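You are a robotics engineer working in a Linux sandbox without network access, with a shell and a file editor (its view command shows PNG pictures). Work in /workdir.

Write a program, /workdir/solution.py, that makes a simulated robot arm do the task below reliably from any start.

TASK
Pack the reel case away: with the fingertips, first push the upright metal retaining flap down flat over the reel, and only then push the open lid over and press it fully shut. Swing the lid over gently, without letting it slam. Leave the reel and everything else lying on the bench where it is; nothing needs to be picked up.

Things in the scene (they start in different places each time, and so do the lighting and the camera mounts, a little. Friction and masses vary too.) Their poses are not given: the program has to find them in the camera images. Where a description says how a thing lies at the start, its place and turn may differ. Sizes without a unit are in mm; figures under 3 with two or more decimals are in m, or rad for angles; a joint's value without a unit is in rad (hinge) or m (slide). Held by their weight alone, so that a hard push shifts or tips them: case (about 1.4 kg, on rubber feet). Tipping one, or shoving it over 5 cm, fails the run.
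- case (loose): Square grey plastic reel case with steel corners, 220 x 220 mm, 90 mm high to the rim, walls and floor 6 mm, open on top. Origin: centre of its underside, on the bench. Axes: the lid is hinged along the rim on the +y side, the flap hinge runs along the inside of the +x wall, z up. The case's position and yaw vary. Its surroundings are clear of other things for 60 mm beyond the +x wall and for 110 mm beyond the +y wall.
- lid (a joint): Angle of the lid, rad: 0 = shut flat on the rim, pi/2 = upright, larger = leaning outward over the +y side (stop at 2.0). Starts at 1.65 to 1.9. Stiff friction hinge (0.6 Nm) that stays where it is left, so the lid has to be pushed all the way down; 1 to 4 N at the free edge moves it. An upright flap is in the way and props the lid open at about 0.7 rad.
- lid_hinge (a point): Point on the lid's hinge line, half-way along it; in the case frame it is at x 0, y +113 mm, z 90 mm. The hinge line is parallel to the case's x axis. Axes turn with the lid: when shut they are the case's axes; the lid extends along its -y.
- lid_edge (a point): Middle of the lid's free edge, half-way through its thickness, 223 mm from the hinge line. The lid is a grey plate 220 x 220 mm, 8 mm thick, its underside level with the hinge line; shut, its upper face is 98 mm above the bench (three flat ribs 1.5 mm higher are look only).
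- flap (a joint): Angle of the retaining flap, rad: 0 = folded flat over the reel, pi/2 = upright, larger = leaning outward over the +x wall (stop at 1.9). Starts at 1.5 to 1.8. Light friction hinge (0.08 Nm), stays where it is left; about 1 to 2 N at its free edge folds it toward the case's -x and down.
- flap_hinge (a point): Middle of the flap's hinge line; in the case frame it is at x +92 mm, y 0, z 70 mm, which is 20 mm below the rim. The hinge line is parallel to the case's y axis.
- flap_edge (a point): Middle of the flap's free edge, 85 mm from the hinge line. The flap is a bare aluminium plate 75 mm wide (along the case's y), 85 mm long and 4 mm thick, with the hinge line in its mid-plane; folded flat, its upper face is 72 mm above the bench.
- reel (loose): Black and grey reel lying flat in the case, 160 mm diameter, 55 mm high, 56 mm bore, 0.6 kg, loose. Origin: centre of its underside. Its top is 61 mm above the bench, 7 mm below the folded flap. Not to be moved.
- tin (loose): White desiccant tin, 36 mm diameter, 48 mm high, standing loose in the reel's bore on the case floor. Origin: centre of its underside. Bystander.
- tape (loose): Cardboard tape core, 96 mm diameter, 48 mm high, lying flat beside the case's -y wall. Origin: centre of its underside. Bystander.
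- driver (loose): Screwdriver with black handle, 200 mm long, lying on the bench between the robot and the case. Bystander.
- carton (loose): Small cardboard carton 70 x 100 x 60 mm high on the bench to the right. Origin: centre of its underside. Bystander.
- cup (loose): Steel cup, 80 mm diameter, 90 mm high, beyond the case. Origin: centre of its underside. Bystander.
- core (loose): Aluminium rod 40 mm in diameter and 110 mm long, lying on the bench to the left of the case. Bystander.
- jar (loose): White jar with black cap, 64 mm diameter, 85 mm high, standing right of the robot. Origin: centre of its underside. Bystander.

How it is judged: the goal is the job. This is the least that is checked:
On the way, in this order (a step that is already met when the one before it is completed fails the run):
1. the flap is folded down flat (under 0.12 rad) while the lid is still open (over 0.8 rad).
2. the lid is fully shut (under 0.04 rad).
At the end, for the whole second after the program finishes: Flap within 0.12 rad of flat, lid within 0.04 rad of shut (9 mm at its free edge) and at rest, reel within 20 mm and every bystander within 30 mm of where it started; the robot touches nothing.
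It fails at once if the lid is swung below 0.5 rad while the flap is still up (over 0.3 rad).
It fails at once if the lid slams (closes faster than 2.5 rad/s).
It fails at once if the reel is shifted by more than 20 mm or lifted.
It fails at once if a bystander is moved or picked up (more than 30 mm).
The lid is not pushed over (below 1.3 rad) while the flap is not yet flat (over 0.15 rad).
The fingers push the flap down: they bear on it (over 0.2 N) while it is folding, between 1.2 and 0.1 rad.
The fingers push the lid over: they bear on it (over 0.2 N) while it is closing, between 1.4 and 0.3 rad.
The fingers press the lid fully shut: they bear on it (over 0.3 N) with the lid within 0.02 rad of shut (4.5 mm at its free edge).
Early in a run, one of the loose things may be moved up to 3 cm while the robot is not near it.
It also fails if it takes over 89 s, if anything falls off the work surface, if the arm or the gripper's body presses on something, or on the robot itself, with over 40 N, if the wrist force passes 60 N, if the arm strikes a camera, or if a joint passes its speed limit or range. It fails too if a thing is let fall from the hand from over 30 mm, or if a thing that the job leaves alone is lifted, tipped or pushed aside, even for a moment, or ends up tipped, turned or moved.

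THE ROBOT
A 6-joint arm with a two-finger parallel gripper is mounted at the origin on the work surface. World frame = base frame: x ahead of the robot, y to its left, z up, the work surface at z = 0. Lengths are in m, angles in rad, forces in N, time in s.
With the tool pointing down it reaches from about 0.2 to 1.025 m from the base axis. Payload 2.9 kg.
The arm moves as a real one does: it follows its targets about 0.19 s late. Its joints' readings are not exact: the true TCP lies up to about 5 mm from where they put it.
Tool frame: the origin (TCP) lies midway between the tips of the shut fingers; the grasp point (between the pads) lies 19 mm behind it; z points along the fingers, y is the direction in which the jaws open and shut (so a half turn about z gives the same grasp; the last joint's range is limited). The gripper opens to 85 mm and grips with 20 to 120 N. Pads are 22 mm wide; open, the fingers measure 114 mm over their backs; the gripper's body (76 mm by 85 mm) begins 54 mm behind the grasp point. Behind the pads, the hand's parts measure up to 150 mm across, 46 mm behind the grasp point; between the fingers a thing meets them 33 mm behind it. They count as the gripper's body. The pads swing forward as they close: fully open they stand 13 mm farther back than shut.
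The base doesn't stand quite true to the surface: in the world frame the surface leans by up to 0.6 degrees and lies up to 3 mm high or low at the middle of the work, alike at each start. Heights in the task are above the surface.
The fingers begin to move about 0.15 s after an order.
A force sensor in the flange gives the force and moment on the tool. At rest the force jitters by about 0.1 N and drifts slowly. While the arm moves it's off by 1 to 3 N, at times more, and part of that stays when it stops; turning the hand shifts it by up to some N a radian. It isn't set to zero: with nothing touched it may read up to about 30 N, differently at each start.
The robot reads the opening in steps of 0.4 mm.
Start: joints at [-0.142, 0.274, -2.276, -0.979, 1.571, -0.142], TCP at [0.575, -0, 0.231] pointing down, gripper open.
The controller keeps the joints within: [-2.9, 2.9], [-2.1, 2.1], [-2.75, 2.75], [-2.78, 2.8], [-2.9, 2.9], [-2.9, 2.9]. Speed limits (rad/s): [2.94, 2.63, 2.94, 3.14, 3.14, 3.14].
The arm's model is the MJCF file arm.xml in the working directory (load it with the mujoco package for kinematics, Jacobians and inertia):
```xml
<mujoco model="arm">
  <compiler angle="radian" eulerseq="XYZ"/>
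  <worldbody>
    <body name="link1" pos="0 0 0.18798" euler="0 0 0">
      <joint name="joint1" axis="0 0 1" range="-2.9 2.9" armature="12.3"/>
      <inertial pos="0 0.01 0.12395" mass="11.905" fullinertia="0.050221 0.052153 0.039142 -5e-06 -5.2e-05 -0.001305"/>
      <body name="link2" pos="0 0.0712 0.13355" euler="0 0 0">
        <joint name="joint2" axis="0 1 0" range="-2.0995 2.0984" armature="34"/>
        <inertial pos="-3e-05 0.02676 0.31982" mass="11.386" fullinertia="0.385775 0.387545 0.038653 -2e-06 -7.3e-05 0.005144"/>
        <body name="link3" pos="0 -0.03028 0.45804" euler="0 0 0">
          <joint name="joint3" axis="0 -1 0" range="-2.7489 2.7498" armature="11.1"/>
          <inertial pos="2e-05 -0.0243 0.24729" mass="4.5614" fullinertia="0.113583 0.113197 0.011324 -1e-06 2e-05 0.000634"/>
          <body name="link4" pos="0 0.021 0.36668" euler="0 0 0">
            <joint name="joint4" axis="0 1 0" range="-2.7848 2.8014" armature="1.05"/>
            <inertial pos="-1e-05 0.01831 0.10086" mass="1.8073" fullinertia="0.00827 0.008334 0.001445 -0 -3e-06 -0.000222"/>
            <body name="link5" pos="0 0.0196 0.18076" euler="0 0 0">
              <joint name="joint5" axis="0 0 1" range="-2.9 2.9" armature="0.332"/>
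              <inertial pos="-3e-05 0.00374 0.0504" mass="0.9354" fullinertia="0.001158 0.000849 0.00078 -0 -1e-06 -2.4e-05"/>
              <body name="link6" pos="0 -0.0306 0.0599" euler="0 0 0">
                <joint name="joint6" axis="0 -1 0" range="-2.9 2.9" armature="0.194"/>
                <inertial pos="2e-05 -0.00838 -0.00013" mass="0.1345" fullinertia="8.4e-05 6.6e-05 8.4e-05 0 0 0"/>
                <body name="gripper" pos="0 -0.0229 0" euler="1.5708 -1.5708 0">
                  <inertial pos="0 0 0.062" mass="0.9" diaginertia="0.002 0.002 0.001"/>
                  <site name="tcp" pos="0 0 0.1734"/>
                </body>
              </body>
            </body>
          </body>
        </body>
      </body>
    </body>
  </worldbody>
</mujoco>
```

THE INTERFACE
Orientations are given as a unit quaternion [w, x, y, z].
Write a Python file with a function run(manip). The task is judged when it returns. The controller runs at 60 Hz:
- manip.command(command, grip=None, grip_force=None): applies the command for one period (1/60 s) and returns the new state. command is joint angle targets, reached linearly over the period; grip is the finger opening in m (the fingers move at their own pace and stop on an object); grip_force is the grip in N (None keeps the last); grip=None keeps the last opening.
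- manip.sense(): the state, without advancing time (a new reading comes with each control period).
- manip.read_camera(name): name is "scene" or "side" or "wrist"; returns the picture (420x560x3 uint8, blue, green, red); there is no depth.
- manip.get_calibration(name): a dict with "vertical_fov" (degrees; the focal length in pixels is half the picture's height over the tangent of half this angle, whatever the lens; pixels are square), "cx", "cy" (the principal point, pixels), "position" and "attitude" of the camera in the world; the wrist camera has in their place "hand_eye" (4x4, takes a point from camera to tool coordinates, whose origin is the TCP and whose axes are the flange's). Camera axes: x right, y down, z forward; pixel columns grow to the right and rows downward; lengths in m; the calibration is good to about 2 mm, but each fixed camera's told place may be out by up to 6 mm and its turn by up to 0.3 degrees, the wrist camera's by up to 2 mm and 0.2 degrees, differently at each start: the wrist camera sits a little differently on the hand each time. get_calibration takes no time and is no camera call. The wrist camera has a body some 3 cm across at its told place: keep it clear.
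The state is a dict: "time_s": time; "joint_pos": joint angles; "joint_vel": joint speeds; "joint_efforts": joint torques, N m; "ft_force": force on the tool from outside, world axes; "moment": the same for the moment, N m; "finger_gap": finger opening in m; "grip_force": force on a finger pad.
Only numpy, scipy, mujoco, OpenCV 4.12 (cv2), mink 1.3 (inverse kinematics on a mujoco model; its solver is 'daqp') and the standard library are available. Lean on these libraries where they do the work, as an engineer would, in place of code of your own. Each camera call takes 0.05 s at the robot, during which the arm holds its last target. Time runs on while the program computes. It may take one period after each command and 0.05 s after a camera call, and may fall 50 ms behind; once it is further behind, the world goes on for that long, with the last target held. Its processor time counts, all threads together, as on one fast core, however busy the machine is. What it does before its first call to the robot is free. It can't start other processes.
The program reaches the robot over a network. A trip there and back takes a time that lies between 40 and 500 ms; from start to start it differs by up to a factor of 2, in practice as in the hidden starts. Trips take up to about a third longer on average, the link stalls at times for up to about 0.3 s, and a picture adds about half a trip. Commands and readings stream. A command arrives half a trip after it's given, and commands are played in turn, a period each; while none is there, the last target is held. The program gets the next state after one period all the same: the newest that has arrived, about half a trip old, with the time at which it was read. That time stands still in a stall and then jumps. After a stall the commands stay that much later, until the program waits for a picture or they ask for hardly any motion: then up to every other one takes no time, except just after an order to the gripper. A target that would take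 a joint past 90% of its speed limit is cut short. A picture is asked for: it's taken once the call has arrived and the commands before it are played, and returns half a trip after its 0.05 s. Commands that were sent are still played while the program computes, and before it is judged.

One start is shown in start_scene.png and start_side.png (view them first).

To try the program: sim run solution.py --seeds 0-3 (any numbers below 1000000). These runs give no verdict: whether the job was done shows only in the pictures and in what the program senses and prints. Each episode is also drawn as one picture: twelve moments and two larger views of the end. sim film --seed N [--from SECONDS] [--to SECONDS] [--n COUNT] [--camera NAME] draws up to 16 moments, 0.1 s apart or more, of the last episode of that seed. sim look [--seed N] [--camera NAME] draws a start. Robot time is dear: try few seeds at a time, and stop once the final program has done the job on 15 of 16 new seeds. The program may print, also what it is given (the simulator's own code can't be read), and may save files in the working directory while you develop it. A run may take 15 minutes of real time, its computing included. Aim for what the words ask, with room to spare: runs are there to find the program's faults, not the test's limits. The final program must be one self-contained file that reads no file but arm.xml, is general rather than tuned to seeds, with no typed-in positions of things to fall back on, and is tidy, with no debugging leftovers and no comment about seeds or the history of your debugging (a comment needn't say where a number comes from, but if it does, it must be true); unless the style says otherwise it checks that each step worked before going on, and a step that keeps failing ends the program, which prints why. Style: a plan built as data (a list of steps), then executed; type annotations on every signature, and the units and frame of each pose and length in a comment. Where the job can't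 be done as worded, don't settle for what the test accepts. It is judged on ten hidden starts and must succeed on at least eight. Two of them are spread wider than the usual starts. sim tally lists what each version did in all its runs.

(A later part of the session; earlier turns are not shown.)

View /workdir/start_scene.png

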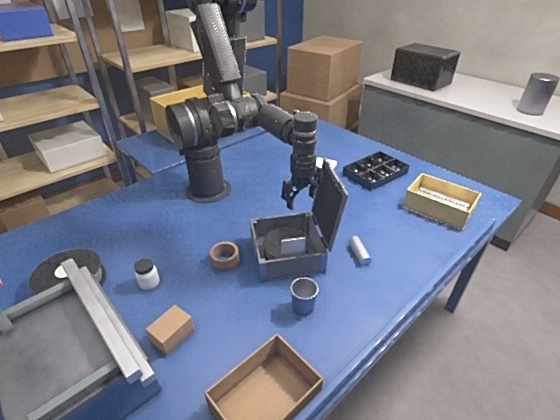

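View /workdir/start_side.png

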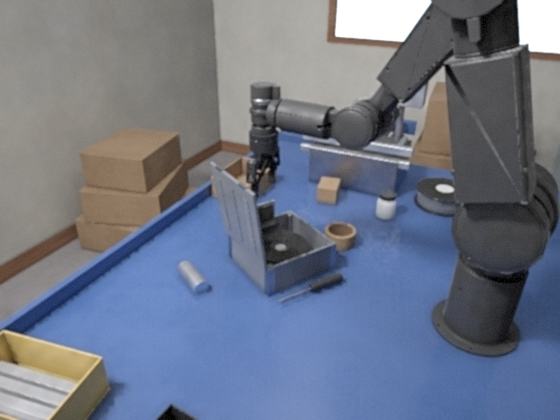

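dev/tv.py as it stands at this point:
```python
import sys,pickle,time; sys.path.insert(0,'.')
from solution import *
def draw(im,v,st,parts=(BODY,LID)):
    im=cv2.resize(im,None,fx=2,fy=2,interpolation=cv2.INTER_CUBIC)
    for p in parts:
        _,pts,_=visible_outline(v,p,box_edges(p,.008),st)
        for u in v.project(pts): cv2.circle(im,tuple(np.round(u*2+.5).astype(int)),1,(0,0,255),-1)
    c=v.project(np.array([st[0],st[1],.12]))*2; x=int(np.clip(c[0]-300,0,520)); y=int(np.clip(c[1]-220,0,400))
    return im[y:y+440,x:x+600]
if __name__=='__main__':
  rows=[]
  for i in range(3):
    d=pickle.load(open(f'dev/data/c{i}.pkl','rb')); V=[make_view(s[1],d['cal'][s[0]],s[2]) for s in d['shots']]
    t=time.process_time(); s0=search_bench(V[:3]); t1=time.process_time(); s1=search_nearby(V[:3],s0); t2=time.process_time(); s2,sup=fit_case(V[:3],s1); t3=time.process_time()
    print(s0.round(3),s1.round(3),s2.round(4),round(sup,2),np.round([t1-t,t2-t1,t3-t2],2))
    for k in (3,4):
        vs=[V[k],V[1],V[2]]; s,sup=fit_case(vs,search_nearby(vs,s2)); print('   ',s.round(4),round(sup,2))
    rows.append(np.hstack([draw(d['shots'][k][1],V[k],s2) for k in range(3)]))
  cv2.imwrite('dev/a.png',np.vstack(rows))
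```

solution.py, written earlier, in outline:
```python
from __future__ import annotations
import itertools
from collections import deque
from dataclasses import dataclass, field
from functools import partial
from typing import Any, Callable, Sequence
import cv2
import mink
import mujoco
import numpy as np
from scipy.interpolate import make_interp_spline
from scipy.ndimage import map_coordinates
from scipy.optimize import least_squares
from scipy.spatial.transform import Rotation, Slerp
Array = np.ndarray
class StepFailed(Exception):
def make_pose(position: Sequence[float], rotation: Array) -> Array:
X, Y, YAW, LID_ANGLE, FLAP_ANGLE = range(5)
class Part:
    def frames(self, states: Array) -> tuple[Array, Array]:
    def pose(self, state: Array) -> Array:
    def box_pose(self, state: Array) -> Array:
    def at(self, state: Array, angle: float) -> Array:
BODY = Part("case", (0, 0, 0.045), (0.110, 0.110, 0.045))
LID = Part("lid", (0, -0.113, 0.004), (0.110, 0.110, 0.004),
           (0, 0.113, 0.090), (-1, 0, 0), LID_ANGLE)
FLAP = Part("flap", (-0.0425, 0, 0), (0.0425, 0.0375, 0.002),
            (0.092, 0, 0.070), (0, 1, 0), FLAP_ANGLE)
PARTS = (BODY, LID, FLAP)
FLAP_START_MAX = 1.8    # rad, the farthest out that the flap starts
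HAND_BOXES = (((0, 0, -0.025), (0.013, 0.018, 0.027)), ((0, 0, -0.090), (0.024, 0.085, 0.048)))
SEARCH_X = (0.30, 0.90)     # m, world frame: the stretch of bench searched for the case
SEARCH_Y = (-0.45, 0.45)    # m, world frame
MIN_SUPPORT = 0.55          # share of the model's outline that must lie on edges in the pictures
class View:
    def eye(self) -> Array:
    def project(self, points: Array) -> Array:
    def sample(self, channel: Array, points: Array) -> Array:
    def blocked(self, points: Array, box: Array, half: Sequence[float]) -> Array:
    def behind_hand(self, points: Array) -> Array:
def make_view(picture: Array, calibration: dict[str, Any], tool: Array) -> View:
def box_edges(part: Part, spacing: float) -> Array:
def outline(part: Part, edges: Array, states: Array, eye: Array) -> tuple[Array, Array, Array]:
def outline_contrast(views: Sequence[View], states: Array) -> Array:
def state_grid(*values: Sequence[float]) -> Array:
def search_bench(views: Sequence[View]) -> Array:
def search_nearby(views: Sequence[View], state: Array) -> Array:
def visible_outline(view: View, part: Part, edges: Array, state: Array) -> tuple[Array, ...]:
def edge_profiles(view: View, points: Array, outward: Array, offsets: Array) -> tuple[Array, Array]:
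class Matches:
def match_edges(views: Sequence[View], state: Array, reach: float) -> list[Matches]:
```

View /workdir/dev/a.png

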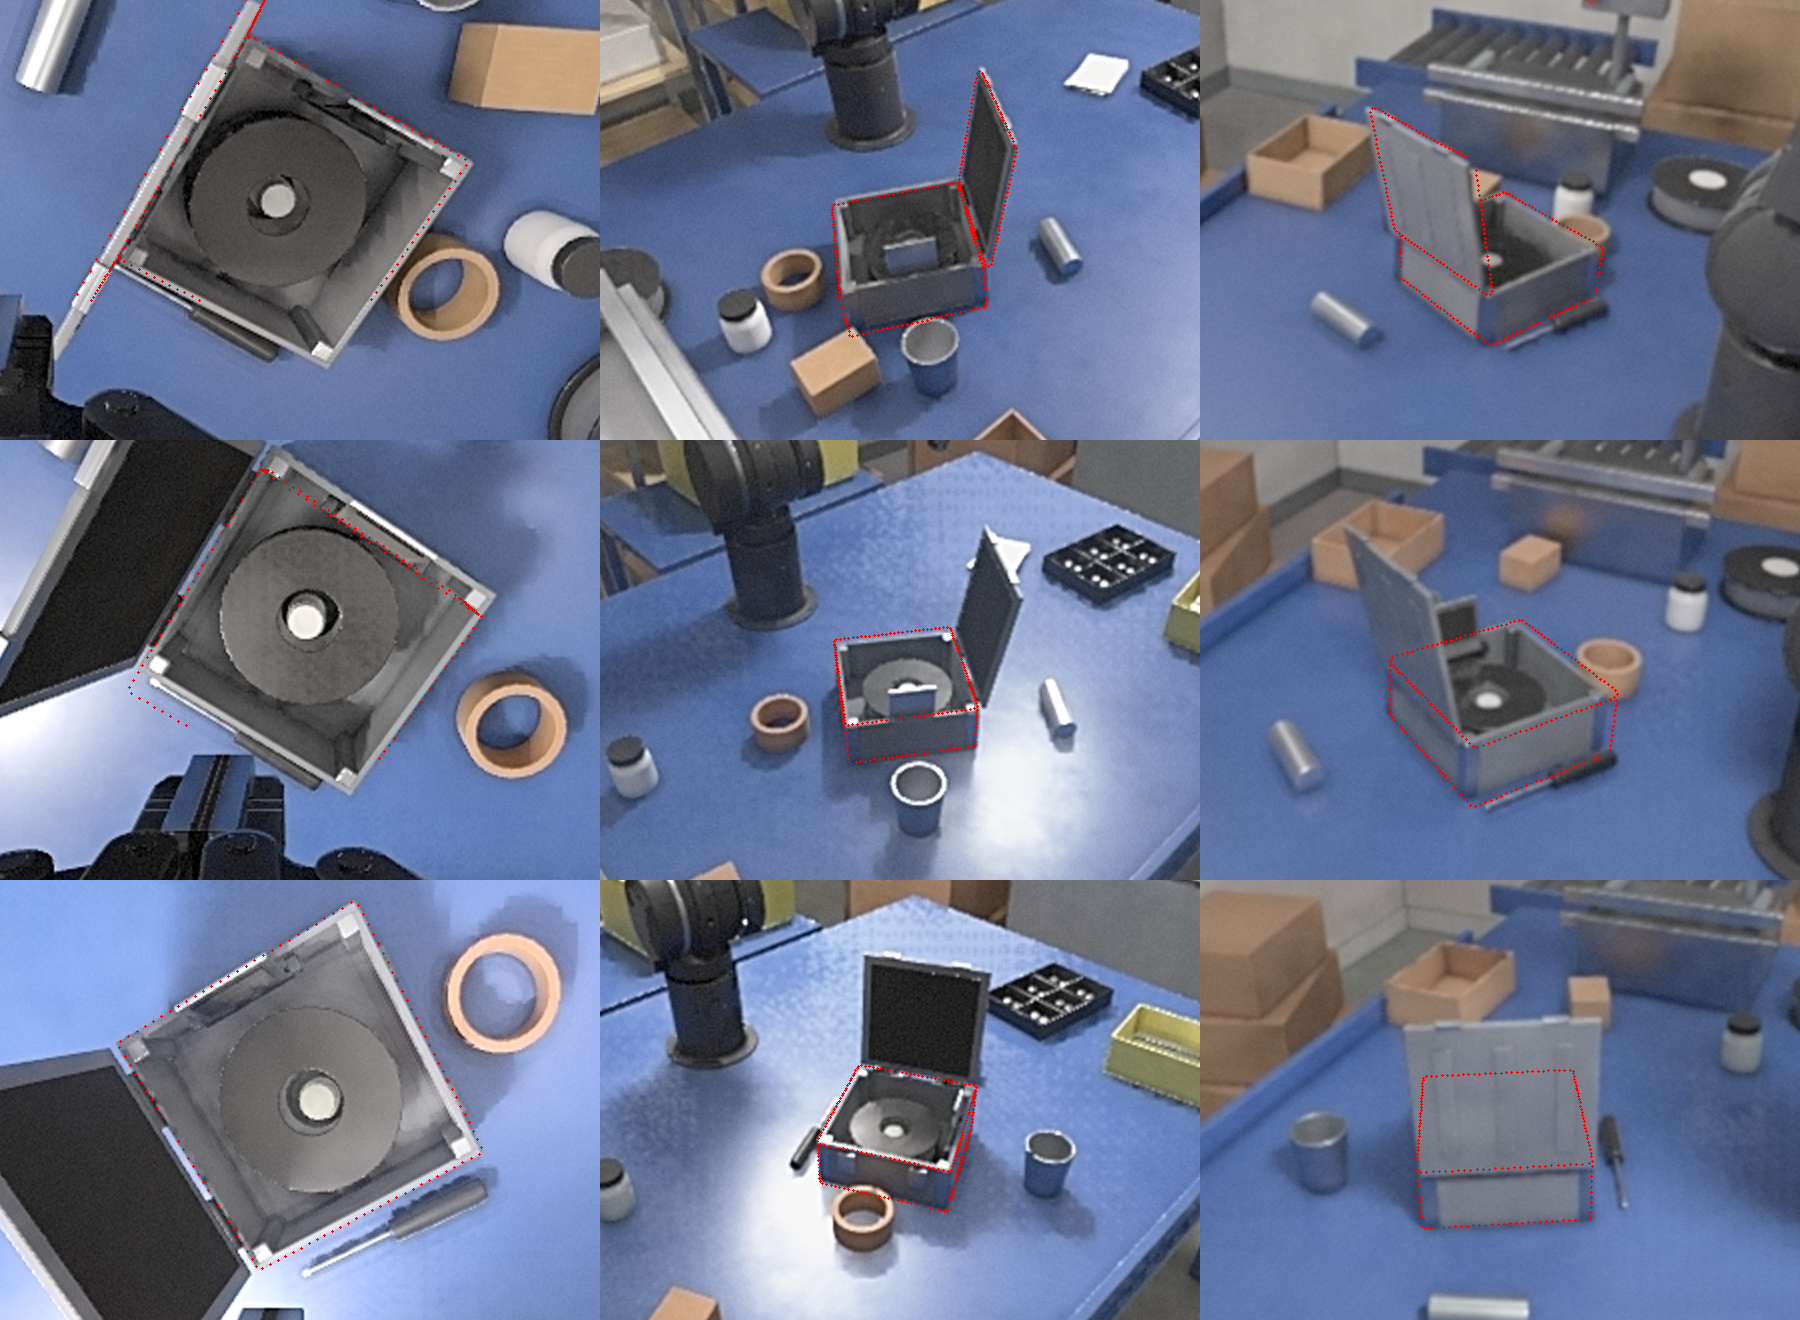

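```bash
cd /workdir; cat > dev/tk.py <<'E'
import sys; sys.path.insert(0,'dev')
from tv import *
import solution as S
S.HAND_BOXES=(((0,0,-0.028),(0.012,0.015,0.029)),((0,0,-0.095),(0.018,0.07,0.04)))
def undist(im,c,k):
    f=210/np.tan(np.radians(c['vertical_fov'])/2); K=np.array([[f,0,c['cx']],[0,f,c['cy']],[0,0,1]])
    return cv2.undistort(im,K,np.array([k,0,0,0.]))
init=[[.42,-.197,-.49,1.79,1.8],[.456,-.02,-.575,1.8,1.8],[.533,.04,.5,1.8,1.8]]
D=[pickle.load(open(f'dev/data/c{i}.pkl','rb')) for i in range(3)]
for k in (-.15,-.1,-.05,0,.05,.1):
  for dz in (-.005,0,.005,.01):
    out=[]
    for d,s in zip(D,init):
        V=[]
        for sh in d['shots']:
            if sh[0]!='wrist':continue
            T=sh[2].copy(); T[2,3]-=dz; V.append(make_view(undist(sh[1],d['cal']['wrist'],k),d['cal']['wrist'],T))
        s=np.array(s); 
        for _ in range(2): s,sup=fit_case(V,s)
        out.append(sup)
    print(k,dz,np.round(out,2),s.round(4))
d=D[1]; sh=d['shots'][0]; v=make_view(sh[1],d['cal']['wrist'],sh[2])
uu,vv=np.meshgrid(np.arange(560),np.arange(420)); P=np.stack([(uu-v.principal[0])/v.focal,(vv-v.principal[1])/v.focal,uu*0+1],-1)@v.pose[:3,:3].T+v.eye
im=sh[1].copy(); im[v.behind_hand(P),2]=150; cv2.imwrite('dev/b.png',im)
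E
python dev/tk.py
```

View /workdir/dev/b.png

```text
-0.15 -0.005 [0.43 0.31 0.31] [0.5347 0.0424 0.4932 1.7421 1.8   ]
-0.15 0 [0.41 0.31 0.34] [0.5353 0.0417 0.4939 1.7314 1.8   ]
-0.15 0.005 [0.48 0.43 0.39] [0.5357 0.041  0.4947 1.7206 1.8   ]
-0.15 0.01 [0.49 0.48 0.45] [0.5355 0.04   0.4884 1.7074 1.8   ]
-0.1 -0.005 [0.47 0.33 0.37] [0.5343 0.0421 0.4993 1.7257 1.8   ]
-0.1 0 [0.49 0.4  0.41] [0.5348 0.0416 0.5003 1.7155 1.8   ]
-0.1 0.005 [0.49 0.5  0.45] [0.535  0.0405 0.4973 1.7073 1.8   ]
-0.1 0.01 [0.51 0.49 0.5 ] [0.5346 0.0396 0.4931 1.6934 1.8   ]
-0.05 -0.005 [0.47 0.39 0.46] [0.534  0.0422 0.5069 1.7111 1.8   ]
-0.05 0 [0.51 0.44 0.53] [0.5343 0.0413 0.5057 1.7035 1.8   ]
-0.05 0.005 [0.51 0.48 0.58] [0.5342 0.0401 0.5039 1.6935 1.8   ]
-0.05 0.01 [0.58 0.47 0.56] [0.5341 0.0395 0.5044 1.68   1.8   ]
0 -0.005 [0.52 0.39 0.55] [0.5328 0.0413 0.5091 1.6986 1.8   ]
0 0 [0.54 0.44 0.56] [0.5325 0.0394 0.5054 1.69   1.8   ]
0 0.005 [0.58 0.48 0.57] [0.5324 0.0387 0.5086 1.6791 1.8   ]
0 0.01 [0.64 0.44 0.55] [0.532  0.0388 0.5106 1.6633 1.8   ]
0.05 -0.005 [0.52 0.36 0.53] [0.5309 0.0391 0.5106 1.6891 1.8   ]
0.05 0 [0.57 0.43 0.51] [0.5308 0.0385 0.5127 1.68   1.8   ]
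0.05 0.005 [0.64 0.45 0.47] [0.5309 0.0384 0.5145 1.6685 1.8   ]
0.05 0.01 [0.6  0.41 0.45] [0.5311 0.0389 0.5179 1.6513 1.8   ]
0.1 -0.005 [0.51 0.4  0.46] [0.5298 0.0385 0.5163 1.6815 1.8   ]
0.1 0 [0.59 0.43 0.45] [0.5301 0.0385 0.5178 1.6694 1.8   ]
0.1 0.005 [0.55 0.4  0.44] [0.5303 0.0387 0.5206 1.6552 1.8   ]
0.1 0.01 [0.56 0.4  0.38] [0.5316 0.0391 0.5122 1.745  1.8   ]
```

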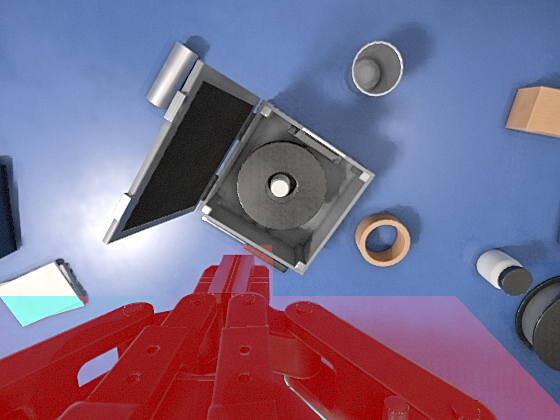

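```bash
cd /workdir; sed -i 's/^HAND_BOXES = .*/HAND_BOXES = (((0, 0, -0.028), (0.012, 0.015, 0.029)), ((0, 0, -0.095), (0.018, 0.070, 0.040)))/' solution.py; cat > dev/tm.py <<'E'
import sys; sys.path.insert(0,'dev')
from tv import *
init=[[.42,-.197,-.49,1.79,1.8],[.456,-.02,-.575,1.8,1.8],[.533,.04,.5,1.7,1.8]]
D=[pickle.load(open(f'dev/data/c{i}.pkl','rb')) for i in range(3)]
rows=[]
for d,s0 in zip(D,init):
    r=[]
    for k in (0,3):
        sh=d['shots'][k]; v=make_view(sh[1],d['cal']['wrist'],sh[2]); s=np.array(s0)
        for _ in range(2): s,sup=fit_case([v],s)
        print(s.round(4),sup)
        im=cv2.resize(sh[1],None,fx=2,fy=2,interpolation=cv2.INTER_CUBIC)
        for p in (BODY,LID):
            _,pts,_=visible_outline(v,p,box_edges(p,.008),s)
            for u in v.project(pts): cv2.circle(im,tuple(np.round(u*2+.5).astype(int)),1,(0,0,255),-1)
        for m in match_edges([v],s,.008):
            for u in v.project(m.found): cv2.circle(im,tuple(np.round(u*2+.5).astype(int)),1,(0,255,0),-1)
        r.append(im[30:630,50:1000])
    rows.append(np.hstack(r))
cv2.imwrite('dev/a.png',np.vstack(rows))
E
python dev/tm.py
```

View /workdir/dev/a.png

```text
[ 0.4227 -0.2004 -0.4867  1.7897  1.8   ] 0.6633165829145728
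[ 0.4181 -0.2031 -0.4806  1.8179  1.8   ] 0.7100591715976331
[ 0.4585 -0.0201 -0.5615  1.7867  1.8   ] 0.4897119341563786
[ 0.4513 -0.0113 -0.6271  1.7603  1.8   ] 0.2692307692307692
[0.5321 0.0377 0.5001 1.6922 1.8   ] 0.6060606060606061
[0.5319 0.0452 0.4798 2.4385 1.8   ] 0.29213483146067415
```

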